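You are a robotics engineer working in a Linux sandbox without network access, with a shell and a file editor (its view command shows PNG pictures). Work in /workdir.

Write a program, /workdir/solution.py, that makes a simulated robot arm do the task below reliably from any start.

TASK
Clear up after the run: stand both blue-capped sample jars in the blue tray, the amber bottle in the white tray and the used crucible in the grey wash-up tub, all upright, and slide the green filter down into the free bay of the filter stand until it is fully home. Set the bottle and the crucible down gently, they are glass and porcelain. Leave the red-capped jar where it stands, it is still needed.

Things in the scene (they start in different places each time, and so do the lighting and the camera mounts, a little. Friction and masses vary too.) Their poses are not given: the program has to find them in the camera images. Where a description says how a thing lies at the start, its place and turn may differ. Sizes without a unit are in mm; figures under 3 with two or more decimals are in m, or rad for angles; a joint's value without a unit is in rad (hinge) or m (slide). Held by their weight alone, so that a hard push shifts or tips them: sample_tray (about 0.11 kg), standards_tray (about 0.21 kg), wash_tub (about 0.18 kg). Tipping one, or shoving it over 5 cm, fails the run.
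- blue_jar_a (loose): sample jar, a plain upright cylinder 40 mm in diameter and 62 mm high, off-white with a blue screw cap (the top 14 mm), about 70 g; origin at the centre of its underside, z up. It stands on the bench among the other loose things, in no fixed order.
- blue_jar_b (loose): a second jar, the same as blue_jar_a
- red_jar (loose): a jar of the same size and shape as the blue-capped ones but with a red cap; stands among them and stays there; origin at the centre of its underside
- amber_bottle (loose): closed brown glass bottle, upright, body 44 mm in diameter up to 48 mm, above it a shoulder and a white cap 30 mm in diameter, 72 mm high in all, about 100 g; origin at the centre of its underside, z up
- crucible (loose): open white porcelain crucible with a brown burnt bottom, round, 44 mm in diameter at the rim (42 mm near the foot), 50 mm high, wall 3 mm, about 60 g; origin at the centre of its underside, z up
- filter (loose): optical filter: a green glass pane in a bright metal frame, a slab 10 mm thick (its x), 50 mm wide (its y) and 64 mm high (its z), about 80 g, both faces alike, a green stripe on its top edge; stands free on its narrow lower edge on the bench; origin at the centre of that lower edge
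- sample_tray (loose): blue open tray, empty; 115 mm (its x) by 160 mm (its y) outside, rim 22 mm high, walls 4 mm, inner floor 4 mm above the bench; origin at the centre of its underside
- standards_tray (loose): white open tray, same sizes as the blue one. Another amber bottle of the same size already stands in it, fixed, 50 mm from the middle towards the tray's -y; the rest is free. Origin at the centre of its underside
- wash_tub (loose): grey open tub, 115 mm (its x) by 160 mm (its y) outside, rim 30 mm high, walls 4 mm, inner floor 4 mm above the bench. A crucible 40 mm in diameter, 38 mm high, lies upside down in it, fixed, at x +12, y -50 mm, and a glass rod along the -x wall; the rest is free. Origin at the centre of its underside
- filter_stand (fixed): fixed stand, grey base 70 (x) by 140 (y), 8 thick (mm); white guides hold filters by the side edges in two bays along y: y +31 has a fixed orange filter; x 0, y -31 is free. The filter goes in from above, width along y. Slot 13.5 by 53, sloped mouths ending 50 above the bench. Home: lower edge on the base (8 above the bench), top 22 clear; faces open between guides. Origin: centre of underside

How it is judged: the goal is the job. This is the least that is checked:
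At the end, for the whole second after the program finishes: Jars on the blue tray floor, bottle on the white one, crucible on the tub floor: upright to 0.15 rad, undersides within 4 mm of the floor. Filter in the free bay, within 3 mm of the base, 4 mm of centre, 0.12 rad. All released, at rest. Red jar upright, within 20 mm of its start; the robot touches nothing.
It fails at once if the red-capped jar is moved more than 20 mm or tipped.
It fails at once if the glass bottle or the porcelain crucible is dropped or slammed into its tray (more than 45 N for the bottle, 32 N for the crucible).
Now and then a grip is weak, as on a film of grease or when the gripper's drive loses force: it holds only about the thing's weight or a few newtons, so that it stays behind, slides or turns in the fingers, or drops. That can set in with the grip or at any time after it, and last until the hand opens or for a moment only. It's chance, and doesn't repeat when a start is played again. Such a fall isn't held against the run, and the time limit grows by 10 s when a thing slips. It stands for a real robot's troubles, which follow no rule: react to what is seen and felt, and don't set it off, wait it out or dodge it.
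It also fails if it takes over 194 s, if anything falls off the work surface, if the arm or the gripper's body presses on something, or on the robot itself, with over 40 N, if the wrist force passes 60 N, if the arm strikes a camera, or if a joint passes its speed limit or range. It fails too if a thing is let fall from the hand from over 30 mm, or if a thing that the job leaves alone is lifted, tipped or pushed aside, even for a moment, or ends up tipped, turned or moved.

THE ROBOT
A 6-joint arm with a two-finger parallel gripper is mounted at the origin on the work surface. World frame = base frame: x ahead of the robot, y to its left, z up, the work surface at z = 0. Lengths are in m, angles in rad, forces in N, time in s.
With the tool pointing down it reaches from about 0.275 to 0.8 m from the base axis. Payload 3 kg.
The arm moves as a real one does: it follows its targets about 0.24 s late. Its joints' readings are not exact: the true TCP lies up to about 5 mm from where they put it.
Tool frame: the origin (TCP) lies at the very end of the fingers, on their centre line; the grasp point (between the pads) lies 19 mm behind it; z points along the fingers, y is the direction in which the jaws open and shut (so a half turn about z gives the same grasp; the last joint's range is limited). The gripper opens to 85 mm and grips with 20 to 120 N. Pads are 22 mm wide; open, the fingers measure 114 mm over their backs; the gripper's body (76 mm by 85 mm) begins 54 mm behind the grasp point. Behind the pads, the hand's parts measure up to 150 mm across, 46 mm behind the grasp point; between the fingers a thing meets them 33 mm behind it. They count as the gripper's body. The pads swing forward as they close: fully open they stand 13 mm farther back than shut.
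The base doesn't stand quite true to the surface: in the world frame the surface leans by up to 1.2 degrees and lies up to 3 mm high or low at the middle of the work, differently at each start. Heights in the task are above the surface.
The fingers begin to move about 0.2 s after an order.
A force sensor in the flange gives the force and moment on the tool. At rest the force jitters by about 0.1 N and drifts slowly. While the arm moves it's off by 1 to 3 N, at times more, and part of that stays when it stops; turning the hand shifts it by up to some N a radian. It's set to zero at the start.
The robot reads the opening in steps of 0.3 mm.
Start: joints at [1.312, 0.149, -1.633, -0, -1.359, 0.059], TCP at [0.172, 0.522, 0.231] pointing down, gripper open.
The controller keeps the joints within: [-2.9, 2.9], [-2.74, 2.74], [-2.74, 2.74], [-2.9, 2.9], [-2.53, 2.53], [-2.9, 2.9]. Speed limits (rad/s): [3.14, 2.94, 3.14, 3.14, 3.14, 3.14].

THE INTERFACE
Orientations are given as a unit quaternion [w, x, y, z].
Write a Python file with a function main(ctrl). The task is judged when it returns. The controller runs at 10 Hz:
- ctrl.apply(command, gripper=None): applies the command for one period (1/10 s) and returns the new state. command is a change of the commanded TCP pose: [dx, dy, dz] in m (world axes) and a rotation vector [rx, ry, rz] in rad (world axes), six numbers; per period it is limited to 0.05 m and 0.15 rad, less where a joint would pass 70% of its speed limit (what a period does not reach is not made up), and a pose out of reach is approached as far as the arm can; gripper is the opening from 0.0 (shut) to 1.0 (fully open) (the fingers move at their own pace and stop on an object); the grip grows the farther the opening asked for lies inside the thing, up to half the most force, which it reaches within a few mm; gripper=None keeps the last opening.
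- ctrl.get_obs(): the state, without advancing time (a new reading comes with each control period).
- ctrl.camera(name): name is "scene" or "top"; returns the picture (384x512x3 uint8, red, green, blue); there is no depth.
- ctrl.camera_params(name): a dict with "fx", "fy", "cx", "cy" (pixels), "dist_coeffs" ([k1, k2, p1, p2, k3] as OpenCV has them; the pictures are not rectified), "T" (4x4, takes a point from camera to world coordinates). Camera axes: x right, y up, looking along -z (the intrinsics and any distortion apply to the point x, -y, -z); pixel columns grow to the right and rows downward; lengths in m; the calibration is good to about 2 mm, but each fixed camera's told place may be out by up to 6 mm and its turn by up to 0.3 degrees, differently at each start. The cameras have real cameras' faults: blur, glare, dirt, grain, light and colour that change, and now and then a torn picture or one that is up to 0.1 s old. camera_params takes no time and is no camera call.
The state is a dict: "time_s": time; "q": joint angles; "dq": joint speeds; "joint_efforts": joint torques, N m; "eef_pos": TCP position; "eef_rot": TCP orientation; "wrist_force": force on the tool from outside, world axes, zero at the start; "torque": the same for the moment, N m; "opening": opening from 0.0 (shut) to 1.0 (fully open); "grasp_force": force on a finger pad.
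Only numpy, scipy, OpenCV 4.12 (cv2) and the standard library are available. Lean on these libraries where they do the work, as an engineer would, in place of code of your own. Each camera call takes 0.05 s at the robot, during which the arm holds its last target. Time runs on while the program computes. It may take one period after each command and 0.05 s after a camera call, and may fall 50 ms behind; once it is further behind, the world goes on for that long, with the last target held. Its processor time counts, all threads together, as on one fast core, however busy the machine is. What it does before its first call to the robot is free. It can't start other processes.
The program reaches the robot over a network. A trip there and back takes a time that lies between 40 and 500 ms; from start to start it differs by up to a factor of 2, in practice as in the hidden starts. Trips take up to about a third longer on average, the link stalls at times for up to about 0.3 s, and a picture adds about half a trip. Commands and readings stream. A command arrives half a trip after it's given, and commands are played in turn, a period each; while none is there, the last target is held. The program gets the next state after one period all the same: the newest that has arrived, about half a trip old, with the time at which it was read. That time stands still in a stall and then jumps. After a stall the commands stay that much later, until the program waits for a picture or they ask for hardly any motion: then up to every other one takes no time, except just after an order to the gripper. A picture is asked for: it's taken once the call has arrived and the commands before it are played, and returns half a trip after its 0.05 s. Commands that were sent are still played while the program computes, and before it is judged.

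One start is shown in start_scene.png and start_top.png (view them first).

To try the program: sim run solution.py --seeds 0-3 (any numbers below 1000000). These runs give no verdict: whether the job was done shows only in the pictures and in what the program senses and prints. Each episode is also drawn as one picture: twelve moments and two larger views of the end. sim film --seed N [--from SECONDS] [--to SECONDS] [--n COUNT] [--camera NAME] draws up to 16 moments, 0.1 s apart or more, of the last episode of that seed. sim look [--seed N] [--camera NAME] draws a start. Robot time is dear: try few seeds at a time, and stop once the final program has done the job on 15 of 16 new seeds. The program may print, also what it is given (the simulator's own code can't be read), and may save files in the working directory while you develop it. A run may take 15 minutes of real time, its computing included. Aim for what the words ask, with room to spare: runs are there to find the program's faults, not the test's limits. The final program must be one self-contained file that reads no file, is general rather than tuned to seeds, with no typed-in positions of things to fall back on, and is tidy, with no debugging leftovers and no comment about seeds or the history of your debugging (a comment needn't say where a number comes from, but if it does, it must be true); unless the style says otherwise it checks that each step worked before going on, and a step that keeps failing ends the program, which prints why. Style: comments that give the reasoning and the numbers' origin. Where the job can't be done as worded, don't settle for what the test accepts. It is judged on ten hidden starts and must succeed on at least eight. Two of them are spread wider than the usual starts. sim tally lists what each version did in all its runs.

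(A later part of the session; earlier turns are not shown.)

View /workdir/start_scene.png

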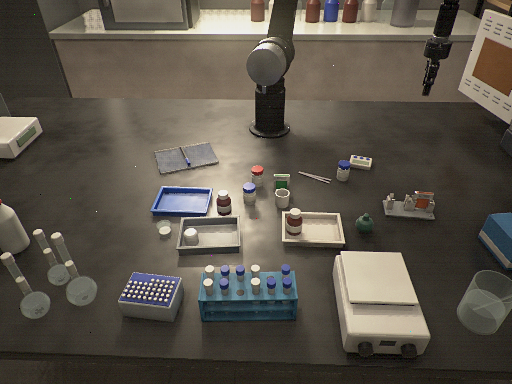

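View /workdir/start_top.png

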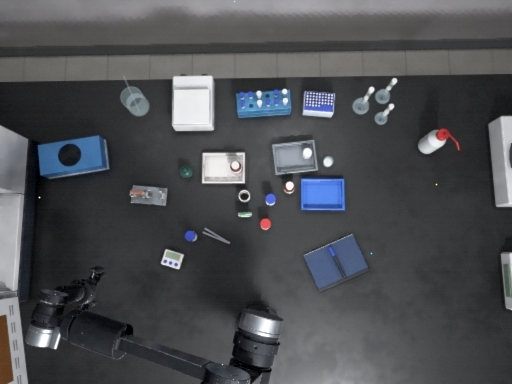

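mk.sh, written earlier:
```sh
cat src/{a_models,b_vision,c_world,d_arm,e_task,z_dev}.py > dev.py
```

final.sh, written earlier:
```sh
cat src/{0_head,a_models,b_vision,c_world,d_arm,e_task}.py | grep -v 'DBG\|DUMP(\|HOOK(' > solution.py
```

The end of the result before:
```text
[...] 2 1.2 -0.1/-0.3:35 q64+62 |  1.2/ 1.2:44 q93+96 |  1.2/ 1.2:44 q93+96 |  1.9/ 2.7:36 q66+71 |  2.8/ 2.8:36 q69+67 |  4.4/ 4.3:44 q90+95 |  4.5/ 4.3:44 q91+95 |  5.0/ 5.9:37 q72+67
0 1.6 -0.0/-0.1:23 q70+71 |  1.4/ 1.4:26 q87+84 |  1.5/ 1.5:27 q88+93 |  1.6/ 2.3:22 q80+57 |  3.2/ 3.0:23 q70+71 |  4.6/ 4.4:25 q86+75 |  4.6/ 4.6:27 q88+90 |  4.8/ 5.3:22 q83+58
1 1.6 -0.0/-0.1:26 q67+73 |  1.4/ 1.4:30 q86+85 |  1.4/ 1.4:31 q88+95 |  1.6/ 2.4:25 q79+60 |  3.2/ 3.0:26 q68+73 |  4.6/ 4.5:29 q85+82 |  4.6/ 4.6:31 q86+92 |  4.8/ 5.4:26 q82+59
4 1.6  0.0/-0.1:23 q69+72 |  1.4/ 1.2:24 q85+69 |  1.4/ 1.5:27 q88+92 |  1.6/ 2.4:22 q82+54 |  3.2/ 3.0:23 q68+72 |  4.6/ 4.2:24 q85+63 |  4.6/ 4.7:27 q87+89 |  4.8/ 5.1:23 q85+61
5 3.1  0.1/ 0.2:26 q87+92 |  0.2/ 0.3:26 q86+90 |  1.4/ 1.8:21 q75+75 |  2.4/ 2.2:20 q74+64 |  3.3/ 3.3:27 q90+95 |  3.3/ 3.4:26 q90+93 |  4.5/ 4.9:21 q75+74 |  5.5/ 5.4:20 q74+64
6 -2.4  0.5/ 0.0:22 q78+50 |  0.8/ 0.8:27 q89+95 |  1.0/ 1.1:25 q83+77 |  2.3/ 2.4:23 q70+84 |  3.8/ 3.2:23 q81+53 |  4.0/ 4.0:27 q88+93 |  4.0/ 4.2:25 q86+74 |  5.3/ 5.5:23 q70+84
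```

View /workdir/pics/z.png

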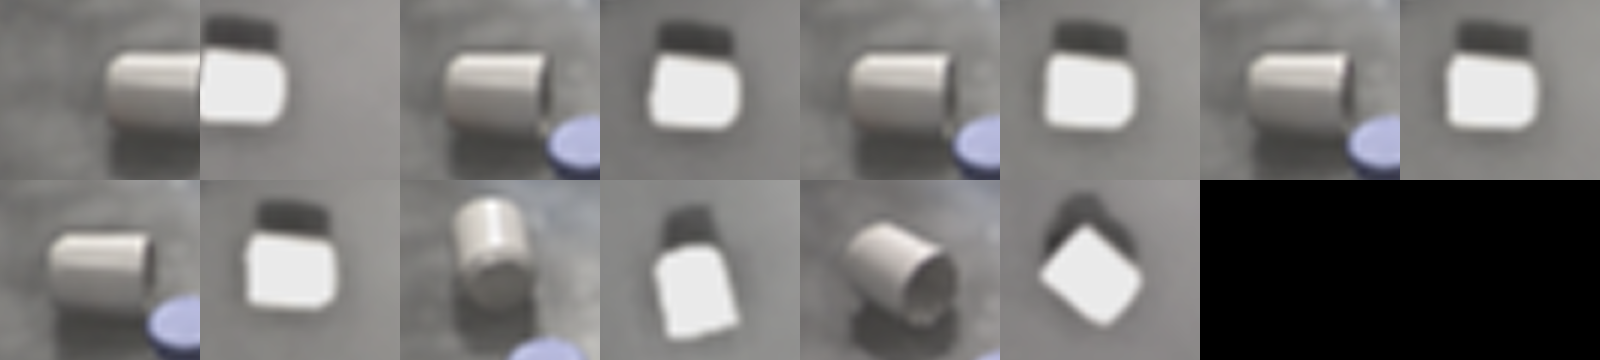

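```bash
cd /workdir; wc src/*; cat final.sh mk.sh; cat src/0_head.py src/a_models.py src/b_vision.py
```

```bash
cd /workdir; cat src/c_world.py
```

```bash
cd /workdir; cat src/d_arm.py; cat t_ly.py; cat t_det.py
```

```bash
cd /workdir; head -c 29000 src/e_task.py
```

```bash
cd /workdir; tail -c +29001 src/e_task.py
```

```text
   12   118   675 src/0_head.py
  257  1444 10997 src/a_models.py
  276  1907 16047 src/b_vision.py
  283  1987 15725 src/c_world.py
  168   899  7413 src/d_arm.py
  580  3826 31692 src/e_task.py
   17    37  1113 src/x_exp.py
   28   140  1264 src/z_dev.py
   11    79   599 src/z_drop.py
   20   176  1316 src/z_tip.py
 1652 10613 86841 total
cat src/{0_head,a_models,b_vision,c_world,d_arm,e_task}.py | grep -v 'DBG\|DUMP(\|HOOK(' > solution.py
cat src/{a_models,b_vision,c_world,d_arm,e_task,z_dev}.py > dev.py
"""Clear the bench: jars, bottle and crucible into their trays, the filter into its stand.

1. Both cameras survey the bench. Each thing is found by correlating a drawing
   of it with the pictures, and its pose refined by fitting that drawing.
2. One least-squares estimate joins those sightings with what the hand touches,
   so every thing put away improves the calibration for the next.
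3. Things are lowered by feel, at a pace that bounds the contact force.
4. Each grip and each placement is checked. A thing that has slipped is looked
   for again and, if it has fallen over, stood up.

Lengths are in metres, except inside the shape definitions, which are in mm.
"""
from dataclasses import dataclass
from functools import cached_property, lru_cache
from itertools import product

import cv2
import numpy as np
from scipy.optimize import least_squares
from scipy.spatial import KDTree
from scipy.spatial.distance import cdist
from scipy.spatial.transform import Rotation

MM = 0.001
UP = np.array([0.0, 0.0, 1.0])


class Failure(Exception):
    """A step that cannot be completed; the message says why."""


def turn(axis, angle):
    return Rotation.from_rotvec(np.asarray(axis, float) * angle).as_matrix()


def heading(angle):
    return np.array([np.cos(angle), np.sin(angle), 0.0])


def wrap(angle, period=2 * np.pi):
    return (angle + period / 2) % period - period / 2


# ------------------------------------------------------------------ shapes
# Main sizes (mm) are the task's. Labels, panes, guides, the two ornaments on
# the bench and all colours (RGB, 0..1) were read off enlarged camera pictures.

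WHITE, PALE, GREY, DARK = (.95, .95, .95), (.5, .5, .48), (.42, .42, .42), (.1, .1, .1)
BROWN = (.28, .16, .14)


class Shape:
    """Coloured quadrilaterals. Faces of one patch are taken to look alike."""

    def __init__(self):
        self.quads, self.anchors, self.layers, self.patches, self.colours = [], [], [], [], []

    def patch(self, colour):
        self.colours.append(colour)
        return len(self.colours) - 1

    def quad(self, corners, patch, layer=1, anchor=None):
        """Corners run anticlockwise seen from outside. Faces are painted layer
        by layer, and within a layer from the farthest anchor to the nearest."""
        self.quads.append(np.asarray(corners, float))
        self.anchors.append(np.mean(corners, 0) if anchor is None else anchor)
        self.layers.append(layer)
        self.patches.append(patch)

    def paints(self, top, side):
        """Patches for a box's -x, +x, -y, +y, -z and +z faces."""
        return [self.patch(side) for _ in range(5)] + [self.patch(top)]

    def box(self, xs, ys, zs, patches, layer=1, anchor=None):
        spans = np.sort([xs, ys, zs])
        anchor = spans.mean(1) if anchor is None else anchor
        for face, patch in enumerate(patches):
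            if patch is None:
                continue
            k, high = divmod(face, 2)
            i, j = (k + 1) % 3, (k + 2) % 3
            corners = np.zeros((4, 3))
            corners[:, k] = spans[k, high]
            corners[:, i] = spans[i, [0, 1, 1, 0]]
            corners[:, j] = spans[j, [0, 0, 1, 1]]
            self.quad(corners if high else corners[::-1], patch, layer, anchor)

    def bar(self, start, end, half_x, half_thick, patch):
        """A link between two (y, z) points."""
        first = len(self.quads)
        run = np.subtract(end, start)
        self.box((-half_x, half_x), (-half_thick, np.hypot(*run) + half_thick), (-half_thick, half_thick), [patch] * 6)
        rot = turn([1, 0, 0], np.arctan2(run[1], run[0]))
        for i in range(first, len(self.quads)):
            self.quads[i] = self.quads[i] @ rot.T + [0, *start]
            self.anchors[i] = self.quads[i].mean(0)

    def lathe(self, start, steps, at=(0, 0, 0), bands=1):
        """A round body: from (radius, z) through (radius, z, colour) steps. Tall
        steps are split into `bands` patches from +x to -x, to allow for shading."""
        ring = np.array([heading(a) for a in np.linspace(0, 2 * np.pi, 21)])
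        r0, z0 = start
        for r1, z1, colour in steps:
            low, high = ring * r0 + UP * z0 + at, ring * r1 + UP * z1 + at
            patches = [self.patch(colour) for _ in range(bands if z1 - z0 > 30 else 1)]
            for i in range(20):
                self.quad([low[i], low[i + 1], high[i + 1], high[i]], patches[min(i, 19 - i) * len(patches) // 10])
            r0, z0 = r1, z1
        return self

    def done(self):
        self.quads, self.anchors = np.array(self.quads) * MM, np.array(self.anchors) * MM
        self.layers, self.patches = np.array(self.layers), np.array(self.patches)
        self.colours = np.array(self.colours, np.float32)
        self.normals = np.cross(self.quads[:, 2] - self.quads[:, 0], self.quads[:, 3] - self.quads[:, 1])
        steep = np.abs(self.normals[:, 2]) < 0.5 * np.linalg.norm(self.normals, axis=1)
        self.sides = np.isin(np.arange(len(self.colours)), self.patches[steep])
        self.facing = np.zeros((len(self.colours), 3))  # each patch's mean normal; zero for a full ring
        np.add.at(self.facing, self.patches, self.normals / np.linalg.norm(self.normals, axis=1, keepdims=True))
        self.facing /= np.maximum(np.bincount(self.patches, minlength=len(self.colours)), 1)[:, None]
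        self.points = np.unique(self.quads.reshape(-1, 3), axis=0)
        self.height = self.points[:, 2].max()
        return self

    def rise(self, rot):
        """Height of the centre when the shape rests, turned by `rot`, on a level surface."""
        return -((self.points - UP * self.height / 2) @ rot[2]).min()

    @cached_property
    def cloud(self):
        """Points about 2.5 mm apart along all edges, for clearance checks."""
        edges = zip(self.quads.reshape(-1, 3), np.roll(self.quads, 1, axis=1).reshape(-1, 3))
        points = np.vstack([np.linspace(a, b, int(np.linalg.norm(b - a) / (2.5 * MM)) + 2) for a, b in edges])
        return points[np.unique(np.round(points / (2.5 * MM)), axis=0, return_index=True)[1]]


def jar_shape(cap):
    side = tuple(0.5 * c for c in cap)
    return Shape().lathe((0, 0), [(20, 0, PALE), (20, 48, PALE), (20, 62, side), (0, 62, cap)]).done()


def add_bottle(shape, at=(0, 0, 0)):
    return shape.lathe((0, 0), [(22, 0, BROWN), (22, 10, BROWN), (22, 34, PALE), (22, 48, BROWN),
                                (14, 58, (.45, .3, .27)), (15, 58, PALE), (15, 72, PALE), (0, 72, WHITE)], at)


def crucible_shape():
    return Shape().lathe((0, 0), [(17, 0, PALE), (21, 4, PALE), (22, 50, PALE), (19, 50, (1.1, 1.1, 1.1)),
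                                  (18, 5, GREY), (0, 5, (.22, .19, .18))], bands=5).done()


def add_filter(shape, pane, stripe, at=(0, 0, 0)):
    x, y, z = at
    anchor = np.array([x, y, z + 32])

    def slab(half_x, half_y, z0, z1, patches):
        shape.box((x - half_x, x + half_x), (y - half_y, y + half_y), (z + z0, z + z1), patches, anchor=anchor)

    slab(5, 25, 0, 64, shape.paints(WHITE, (.35, .35, .35)))
    slab(5, 19, 7, 46, [shape.patch(pane)] * 2)
    slab(3.5, 22, 0, 64, [None] * 5 + [shape.patch(stripe)])
    return shape


def tray_shape(rim, colour, shade):
    shape, colour = Shape(), np.array(colour)
    shape.box((-53.5, 53.5), (-76, 76), (0, 4), [None] * 5 + [shape.patch(colour)], layer=0)
    lip = shape.patch(0.8 * colour + 0.25)
    for s in (-1, 1):
        # The wall towards +x is the one that can hide the contents from the scene camera.
        shape.box((s * 53.5, s * 57.5), (-80, 80), (0, rim),
                  shape.paints(colour, shade * colour)[:5] + [lip], layer=1 + s)
        shape.box((-53.5, 53.5), (s * 76, s * 80), (0, rim),
                  [None, None] + shape.paints(colour, shade * colour)[:3] + [lip], layer=0.5)
    return shape


def stand_shape():
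    shape = Shape()
    shape.box((-35, 35), (-70, 70), (0, 8), shape.paints((.66, .68, .7), (.3, .3, .3)), layer=0)
    guide = shape.paints(WHITE, (.5, .5, .48))
    for y0, y1 in ((-62, -47), (-15, 15), (47, 62)):
        shape.box((-11, -7), (y0, y1), (8, 42), guide, layer=0.5)
        shape.box((-14, -10), (y0, y1), (42, 50), guide, layer=0.5)
        shape.box((7, 11), (y0, y1), (8, 42), guide, layer=2)
        shape.box((10, 14), (y0, y1), (42, 50), guide, layer=2)
    for y0, y1 in ((-63, -58), (-3, 3), (58, 63)):
        shape.box((-10, 10), (y0, y1), (8, 49), guide)
    return add_filter(shape, (.45, .22, .12), (.95, .55, .35), (0, 31, 8)).done()


def bulb_shape():
    green = (.15, .29, .24)
    return Shape().lathe((0, 0), [(14, 4, green), (22, 20, green), (16, 36, green), (7, 43, green),
                                  (5, 60, green), (0, 60, green)]).done()


def beaker_shape():
    shape = Shape().lathe((0, 0), [(18, 0, GREY), (19, 14, GREY), (0, 14, WHITE)])
    return shape.lathe((20, 40), [(19, 14, (.58, .62, .62))]).done()


def setback(opening):
    """How far the fingertips stand behind the TCP: a 57.5 mm link gives the task's 13 mm when fully open."""
    return 57.2 * MM - np.sqrt((57.5 * MM) ** 2 - (opening / 2 - 5.7 * MM) ** 2)


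@lru_cache
def hand_shape(opening_mm):
    """The gripper in the hand frame: origin at the TCP, z up the wrist, jaws
    along y. The linkage gives the task's 150 mm span when open, and was
    checked against pictures of the hand."""
    shape = Shape()
    black, pad, half = shape.patch(DARK), shape.patch((.2, .24, .3)), opening_mm / 2
    back = setback(opening_mm * MM) / MM
    crank = 0.67 - 0.8 * half / 42.5
    for s in (-1, 1):
        shape.box((-11, 11), (s * half, s * (half + 7)), (back, back + 37), [pad] * 6)
        shape.box((-8, 8), (s * (half + 7), s * (half + 13)), (back + 4, back + 46), [black] * 6)
        knuckle = (s * (30.6 + 31.8 * np.cos(crank)), 107.7 - 31.8 * np.sin(crank))
        heel, toe = (s * (half + 25.5), back + 51), (s * (half + 7.5), back + 44)
        shape.bar(toe, (s * 13.2, 101.7), 19, 5, black)
        shape.bar(toe, heel, 9, 5, black)
        shape.bar(heel, knuckle, 13, 5.5, black)
        shape.bar(knuckle, (s * 30.6, 107.7), 7, 5.5, black)
    shape.box((-15, 15), (-20, 20), (73, 105), [black] * 6)
    shape.box((-15, 15), (-38, 38), (102, 130), [black] * 6)
    shiny = shape.patch(GREY)  # faces that look up mirror the lamps
    shape.lathe((15, 110), [(37, 130, DARK), (37, 172, DARK), (0, 172, GREY)]).done()
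    shape.patches[(shape.patches == black) & (shape.normals[:, 2] > 0.5 * np.linalg.norm(shape.normals, axis=1))] = shiny
    return shape


RIMS = {"blue tray": 22, "white tray": 22, "tub": 30}
SHAPES = {
    "blue jar": jar_shape((.38, .46, .86)),
    "red jar": jar_shape((.88, .35, .35)),
    "bottle": add_bottle(Shape()).done(),
    "crucible": crucible_shape(),
    "filter": add_filter(Shape(), (.17, .31, .21), (.52, .78, .58)).done(),
    "blue tray": tray_shape(RIMS["blue tray"], (.36, .56, .87), 0.42).done(),
    "white tray": add_bottle(tray_shape(RIMS["white tray"], (.92, .92, .9), 0.55), (0, -50, 4)).done(),
    "tub": tray_shape(RIMS["tub"], (.64, .65, .66), 0.42).lathe(
        (20, 4), [(17, 42, PALE), (0, 42, WHITE)], (12, -50, 0)).done(),
    "stand": stand_shape(),
    "bulb": bulb_shape(),
    "beaker": beaker_shape(),
}


@dataclass
class Body:
    """A shape somewhere in the world."""
    shape: Shape
    pos: np.ndarray
    rot: np.ndarray

    @classmethod
    def around(cls, shape, centre, rot):
        return cls(shape, centre - rot[:, 2] * shape.height / 2, rot)

    def world(self, points):
        return points @ self.rot.T + self.pos

    @property
    def centre(self):
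        return self.world(UP * self.shape.height / 2)


# ------------------------------------------------------------------ vision

FULL = 0.92  # pictures are scaled so that white comes out at this


class Camera:
    def __init__(self, params):
        self.matrix = np.array([[params["fx"], 0, params["cx"]], [0, params["fy"], params["cy"]], [0, 0, 1]])
        self.distortion = np.asarray(params["dist_coeffs"], float)
        told = np.asarray(params["T"], float)
        self.told_rot, self.told_eye = told[:3, :3] * [1, -1, -1], told[:3, 3]
        self.overhead = self.told_rot[2, 2] < -0.9
        self.exposure, self.bench_levels = 1.0, [0.33, 0.8]  # plain bench and glare
        self.correct(np.zeros(6))

    def correct(self, error):
        self.eye = self.told_eye + error[:3]
        self.rot = cv2.Rodrigues(error[3:])[0] @ self.told_rot

    def project(self, points):
        """World points to pixels of the undistorted picture."""
        local = (points - self.eye) @ self.rot @ self.matrix.T
        return local[..., :2] / local[..., 2:]

    def develop(self, frames):
        """One clean picture from several. The median drops torn frames; stuck
        pixels are replaced; the neutral grey bench sets the white balance."""
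        stack = np.sort(np.array(frames), axis=0)
        trim = (len(frames) + 1) // 4
        image = stack[trim:len(frames) - trim].mean(0, dtype=np.float32) / 255
        ring = np.ones((3, 3), np.uint8)
        ring[1, 1] = 0
        image = np.clip(image, cv2.erode(image, ring) - 0.1, cv2.dilate(image, ring) + 0.1)
        if self.distortion.any():
            image = cv2.undistort(image, self.matrix, self.distortion)
        middle = image[100:290:2, 100:410:2].reshape(-1, 3)
        bench = np.maximum(np.median(middle, 0), 0.01)
        # Clipping at the most weakened channel's ceiling keeps blown-out white from taking on a tint.
        image = np.minimum(image * bench.min() / bench, bench.min() / bench.max())
        white = max(np.percentile(image[100:290:2, 100:410:2].mean(2), 99.5), 0.05)
        if self.overhead:
            # A bench brighter than its usual third of white means overexposure, which bleaches every colour.
            level = float(FULL * bench.min() / white)
            self.exposure, self.bench_levels = max(1.0, level / 0.33), [level]
        return (image * (FULL / white)).astype(np.float32)

    def colours(self, body):
        """The body's colours as this camera is likely to show them now. Its sides come out
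        nearly twice as bright from overhead, and when it lies with them to the lamps."""
        shape, lying = body.shape, body.rot[2, 2] < 0.5
        light = np.where(shape.sides & (self.overhead or lying), 1.8, 1.0)
        if lying and not self.overhead:  # faces that look sideways stay dim
            facing = np.linalg.norm(shape.facing, axis=1) > 0.5
            light = np.where(facing, np.where(shape.sides, 1.0, 0.6) * (1 + 0.8 * shape.facing @ body.rot[2]), light)
        return shape.colours * self.exposure * light[:, None]

    def silhouettes(self, bodies, shape):
        """A mask of the pixels on or right beside these bodies."""
        mask = np.zeros(shape[:2], np.uint8)
        for body in bodies:
            cv2.fillConvexPoly(mask, cv2.convexHull(np.round(self.project(body.world(body.shape.points))).astype(np.int32)), 1)
        return cv2.dilate(mask, np.ones((3, 3), np.uint8)) > 0


def paint(bodies, eye, project, size, fine):
    """Patch numbers (0: background, then body after body) on a canvas `fine`
    times finer than the `size` pixels that `project` maps to."""
    canvas = np.zeros((size[1] * fine, size[0] * fine), np.uint8)
    first = np.cumsum([1] + [len(b.shape.colours) for b in bodies])
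    # Things stand in the trays, so those go first; the rest from far to near.
    order = sorted(range(len(bodies)), key=lambda i: (bodies[i].shape.layers.min() > 0,
                                                      -np.linalg.norm(bodies[i].centre - eye)))
    for i in order:
        shape, local_eye = bodies[i].shape, (eye - bodies[i].pos) @ bodies[i].rot
        seen = np.flatnonzero(np.einsum("ij,ij->i", shape.normals, local_eye - shape.quads[:, 0]) > 0)
        seen = seen[np.lexsort((-np.linalg.norm(shape.anchors[seen] - local_eye, axis=1), shape.layers[seen]))]
        corners = np.round(((project(bodies[i].world(shape.quads[seen])) + 0.5) * fine - 0.5) * 16).astype(np.int32)
        for polygon, patch in zip(corners, (shape.patches[seen] + first[i]).tolist()):
            cv2.fillConvexPoly(canvas, polygon, patch, cv2.LINE_8, 4)
    return canvas


def coverage(canvas, fine, count):
    """Each patch's share of each pixel, with the lens's blur: (rows, columns, count)."""
    rows, cols = canvas.shape[0] // fine, canvas.shape[1] // fine
    pixel = (np.arange(rows * fine) // fine)[:, None] * cols + np.arange(cols * fine) // fine
    share = np.bincount((pixel * count + canvas).ravel(), minlength=rows * cols * count)
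    return cv2.GaussianBlur(share.reshape(rows, cols, count).astype(np.float32) / fine ** 2, (5, 5), 0.6)


# Brightness and two colour differences; colour counts more, as glare and shadow leave its sign alone.
OPPONENT = np.array([[1 / 3, 1 / 3, 1 / 3], [1.4, -1.4, 0], [-0.7, -0.7, 1.4]], np.float32)
CELL = 3 * MM


class Grid:
    """Candidate places on a level grid. Pictures are rectified to the height of a body's
    middle, where its look changes slowly enough for one template to serve a whole tile."""
    PAD = 48  # cells; more than half the largest thing

    def __init__(self, corner, cells):
        self.corner, self.cells = np.asarray(corner), cells
        self.places = self.corner + CELL * np.dstack(np.meshgrid(np.arange(cells[0]), np.arange(cells[1])))

    def rectify(self, camera, image, level):
        x, y = self.corner - self.PAD * CELL
        plane = np.array([[CELL, 0, x], [0, CELL, y], [0, 0, level]]) - np.outer(camera.eye, UP)
        flat = cv2.warpPerspective(image, camera.matrix @ camera.rot.T @ plane, tuple(np.add(self.cells, 2 * self.PAD)),
                                   flags=cv2.INTER_LINEAR | cv2.WARP_INVERSE_MAP, borderMode=cv2.BORDER_REPLICATE)
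        return cv2.GaussianBlur(flat, (5, 5), 0.7)

    def templates(self, camera, body, tile):
        """Per tile: its slice of the grid, the body drawn there (RGB and
        coverage), and a function that correlates a rectified picture with a kernel."""
        level, pad = body.centre[2], self.PAD
        palette = np.float32(np.vstack([np.zeros(4), np.insert(camera.colours(body), 3, 1, axis=1)]))
        for i0, j0 in product(range(0, self.cells[0], tile), range(0, self.cells[1], tile)):
            i1, j1 = min(i0 + tile, self.cells[0]), min(j0 + tile, self.cells[1])
            spot = np.r_[self.corner + CELL * np.array([i0 + i1, j0 + j1]) / 2, level]
            moved = Body(body.shape, body.pos + spot - body.centre, body.rot)

            def to_cells(points):
                rays = points - camera.eye
                return (camera.eye + rays * (level - camera.eye[2]) / rays[..., 2:] - spot)[..., :2] / CELL

            half = np.minimum(np.ceil(np.abs(to_cells(moved.world(body.shape.points))).max(0)).astype(int) + 3, pad)
            size = tuple(2 * half + 1)
            canvas = paint([moved], camera.eye, lambda points: to_cells(points) + half, size, 3)
            drawn = cv2.GaussianBlur(cv2.resize(palette[canvas], size, interpolation=cv2.INTER_AREA), (5, 5), 1.0)
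            window = np.s_[j0 + pad - half[1]:j1 + pad + half[1], i0 + pad - half[0]:i1 + pad + half[0]]
            yield np.s_[j0:j1, i0:i1], drawn, lambda flat, kernel: cv2.matchTemplate(flat[window], kernel, cv2.TM_CCORR)

    def likeness(self, camera, image, body, tile):
        """Normalised correlation of the picture with the body standing on bare bench at each place."""
        flat = cv2.transform(self.rectify(camera, image, body.centre[2]), OPPONENT)
        planes, energy = cv2.split(flat), np.square(flat).sum(2)
        scores = np.zeros(self.cells[::-1], np.float32)
        for part, drawn, slide in self.templates(camera, body, tile):
            mask = cv2.dilate(np.float32(drawn[..., 3] > 0.5), cv2.getStructuringElement(cv2.MORPH_ELLIPSE, (7, 7)))
            area = mask.sum()
            # Brightness is taken relative to its mean, colour relative to the bench just around the outline.
            ring = mask * (drawn[..., 3] < 0.15)
            around = [slide(plane, ring / ring.sum()) for plane in planes[1:]]
            spread = slide(energy, mask) - slide(planes[0], mask) ** 2 / area
            spread += sum(a * (a * area - 2 * slide(plane, mask)) for a, plane in zip(around, planes[1:]))
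            for bench in camera.bench_levels:
                template = np.minimum(drawn[..., :3] + bench * (1 - drawn[..., 3:]), FULL) @ OPPONENT.T
                template[..., 0] -= (template[..., 0] * mask).sum() / area
                template *= mask[..., None]
                norm = np.square(template).sum()
                overlap = slide(flat, template) - sum(a * template[..., k].sum() for a, k in zip(around, (1, 2)))
                # The added share of `norm` marks down matches of the right pattern but far too little contrast.
                score = overlap / np.sqrt(norm * (np.maximum(spread, 0) + 0.15 * norm) + 1e-9)
                scores[part] = np.maximum(scores[part], score)
        return scores

    def gain(self, camera, image, novelty, free, body):
        """How much of the picture's novelty the body would account for at each place: the novelty
        under it, less a share of the misfit of its colours. Only `free` pixels count."""
        level = body.centre[2]
        flat = cv2.transform(self.rectify(camera, image, level), OPPONENT)
        novelty, free = (self.rectify(camera, np.float32(plane), level) for plane in (novelty, free))
        share = 0.35  # light and glare make the usual colours only a rough guide
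        unexplained, coloured = free * (novelty - share * np.square(flat).sum(2)), flat * free[..., None]
        gains = np.zeros(self.cells[::-1], np.float32)
        for part, drawn, slide in self.templates(camera, body, 50):
            cover = drawn[..., 3].copy()
            colour = np.minimum(drawn[..., :3] / np.maximum(cover, 0.01)[..., None], FULL) @ OPPONENT.T
            gains[part] = slide(unexplained, cover) + share * (2 * slide(coloured, colour * cover[..., None])
                                                               - slide(free, np.square(colour).sum(2) * cover))
        return gains


def surroundings(image):
    """The picture with everything up to a jar's size wiped out."""
    return np.float32(cv2.medianBlur(np.uint8(np.clip(image, 0, 1) * 255), 41)) / 255


def novelty_map(image, backdrop):
    """Squared colour distance of each pixel from the backdrop or from its own
    surroundings, whichever is nearer. Broad changes of light cancel in both."""
    detail = image - surroundings(image)
    distances = [np.square(cv2.GaussianBlur(difference, (3, 3), 0.5) @ OPPONENT.T).sum(2)
                 for difference in (detail, detail - backdrop + surroundings(backdrop))]
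    return np.minimum(np.min(distances, axis=0), 0.25)


@dataclass
class Sighting:
    """Where one camera shows a body's centre, and how it is turned."""
    pixel: np.ndarray
    sigma: float = 1e3
    angle: float = 0.0
    angle_sigma: float = 1e3
    quality: float = 0.0     # share of the local contrast that the fit explains
    novelty: float = 0.0     # summed over its pixels
    gain: float = 0.0        # the part of that which the fit accounts for
    area: float = 0.0        # pixels of it in view


def refine(camera, image, body, others=(), axis=None, steps=6, novelty=None, backdrop=None):
    """Slide the drawn body over the picture (and turn it about `axis`) until
    it fits. Every patch's colour is solved for, so lighting hardly matters;
    known neighbours are drawn too, a `backdrop` picture accounts for unknown
    ones, and shadows and glints are down-weighted."""
    fine = 5
    outline = camera.project(body.world(body.shape.points))
    low = np.maximum(np.floor(outline.min(0)).astype(int) - 6, 0)
    high = np.minimum(np.ceil(outline.max(0)).astype(int) + 7, image.shape[1::-1])
    size = tuple(high - low)
    if min(size) < 8:
        return Sighting(camera.project(body.centre))
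    near = []
    for other in others:
        box = camera.project(other.world(other.shape.points))
        if (box.max(0) > low).all() and (box.min(0) < high).all():
            near.append(other)
    colours = np.vstack([[GREY]] + [np.minimum(camera.colours(b), FULL) for b in [body] + near])
    own = np.s_[1:1 + len(body.shape.colours)]
    window = np.s_[low[1]:high[1], low[0]:high[0]]
    seen = cv2.GaussianBlur(image[window], (3, 3), 0.4).reshape(-1, 3) @ OPPONENT.T
    # The background is a plain colour plus some share of each of these layers.
    layers = np.dstack(np.meshgrid(np.linspace(-1, 1, size[0]), np.linspace(-1, 1, size[1])))
    if backdrop is not None:
        behind = cv2.GaussianBlur(backdrop[window], (3, 3), 0.4) @ OPPONENT.T
        layers = np.dstack([layers, 3 * (behind - behind.mean((0, 1)))])
    depth = (body.centre - camera.eye) @ camera.rot[:, 2]
    per_pixel = camera.rot[:, :2] * depth / camera.matrix[0, 0]

    def draw(state):
        rot = body.rot if axis is None else turn(axis, state[2]) @ body.rot
        pos = body.centre + per_pixel @ state[:2] - rot[:, 2] * body.shape.height / 2
        canvas = paint([Body(body.shape, pos, rot)] + near, camera.eye, lambda p: camera.project(p) - low, size, fine)
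        share = coverage(canvas, fine, len(colours))
        return np.dstack([share, share[..., :1] * layers]).reshape(len(seen), -1)

    state = np.zeros(2 if axis is None else 3)
    nudges = np.diag([0.4, 0.4, 0.05][:len(state)])
    nominal = np.vstack([colours @ OPPONENT.T, np.zeros((layers.shape[2], 3))])
    trust = np.ones(len(seen))
    for _ in range(steps):
        basis = draw(state)
        inside = basis[:, own].sum(1)
        region = cv2.dilate((inside > 0.3).astype(np.uint8).reshape(size[::-1]), np.ones((5, 5), np.uint8)).ravel()
        if region.sum() < 20:
            return Sighting(camera.project(body.centre))
        for _ in range(2):
            weighted = basis * (trust * region)[:, None]
            # A weak pull towards the usual colours settles patches that are barely in view.
            inverse = np.linalg.inv(weighted.T @ basis + 0.2 * np.eye(basis.shape[1]))
            fitted = inverse @ (weighted.T @ seen + 0.2 * nominal)
            residual = seen - basis @ fitted
            error = np.linalg.norm(residual, axis=1)
            scale = 2.0 * np.median(error[region > 0]) + 0.02
            trust = 1 / (1 + (error / scale) ** 2)
        slopes = np.array([(draw(state + n) - draw(state - n)) @ fitted / (2 * n.sum()) for n in nudges])
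        slopes -= basis @ (inverse @ (weighted.T @ slopes))
        weight = (trust * region)[:, None]
        normal = np.einsum("aij,bij->ab", slopes * weight, slopes) + 1e-4 * np.eye(len(state))
        step = 1.5 * np.linalg.solve(normal, np.einsum("aij,ij->a", slopes * weight, residual))
        state += np.clip(step, -2.5 * nudges.sum(0), 2.5 * nudges.sum(0))
        if (np.abs(step) < 0.1 * nudges.sum(0)).all():
            break
    sigma = scale * np.sqrt(np.diag(np.linalg.inv(normal)))
    values = seen[region > 0]
    quality = 1 - np.square(residual[region > 0]).sum() / (np.square(values - values.mean(0)).sum() + 1e-6)
    sighting = Sighting(camera.project(body.centre + per_pixel @ state[:2]), np.hypot(sigma[:2].max(), 0.2),
                        quality=quality, area=inside.sum())
    if axis is not None:
        sighting.angle, sighting.angle_sigma = state[2], np.hypot(sigma[2], 0.008)
    if novelty is not None:
        novelty = novelty[window].ravel()
        sighting.novelty, sighting.gain = inside @ novelty, inside @ (novelty - np.minimum(error ** 2, 0.25))
    return sighting
```

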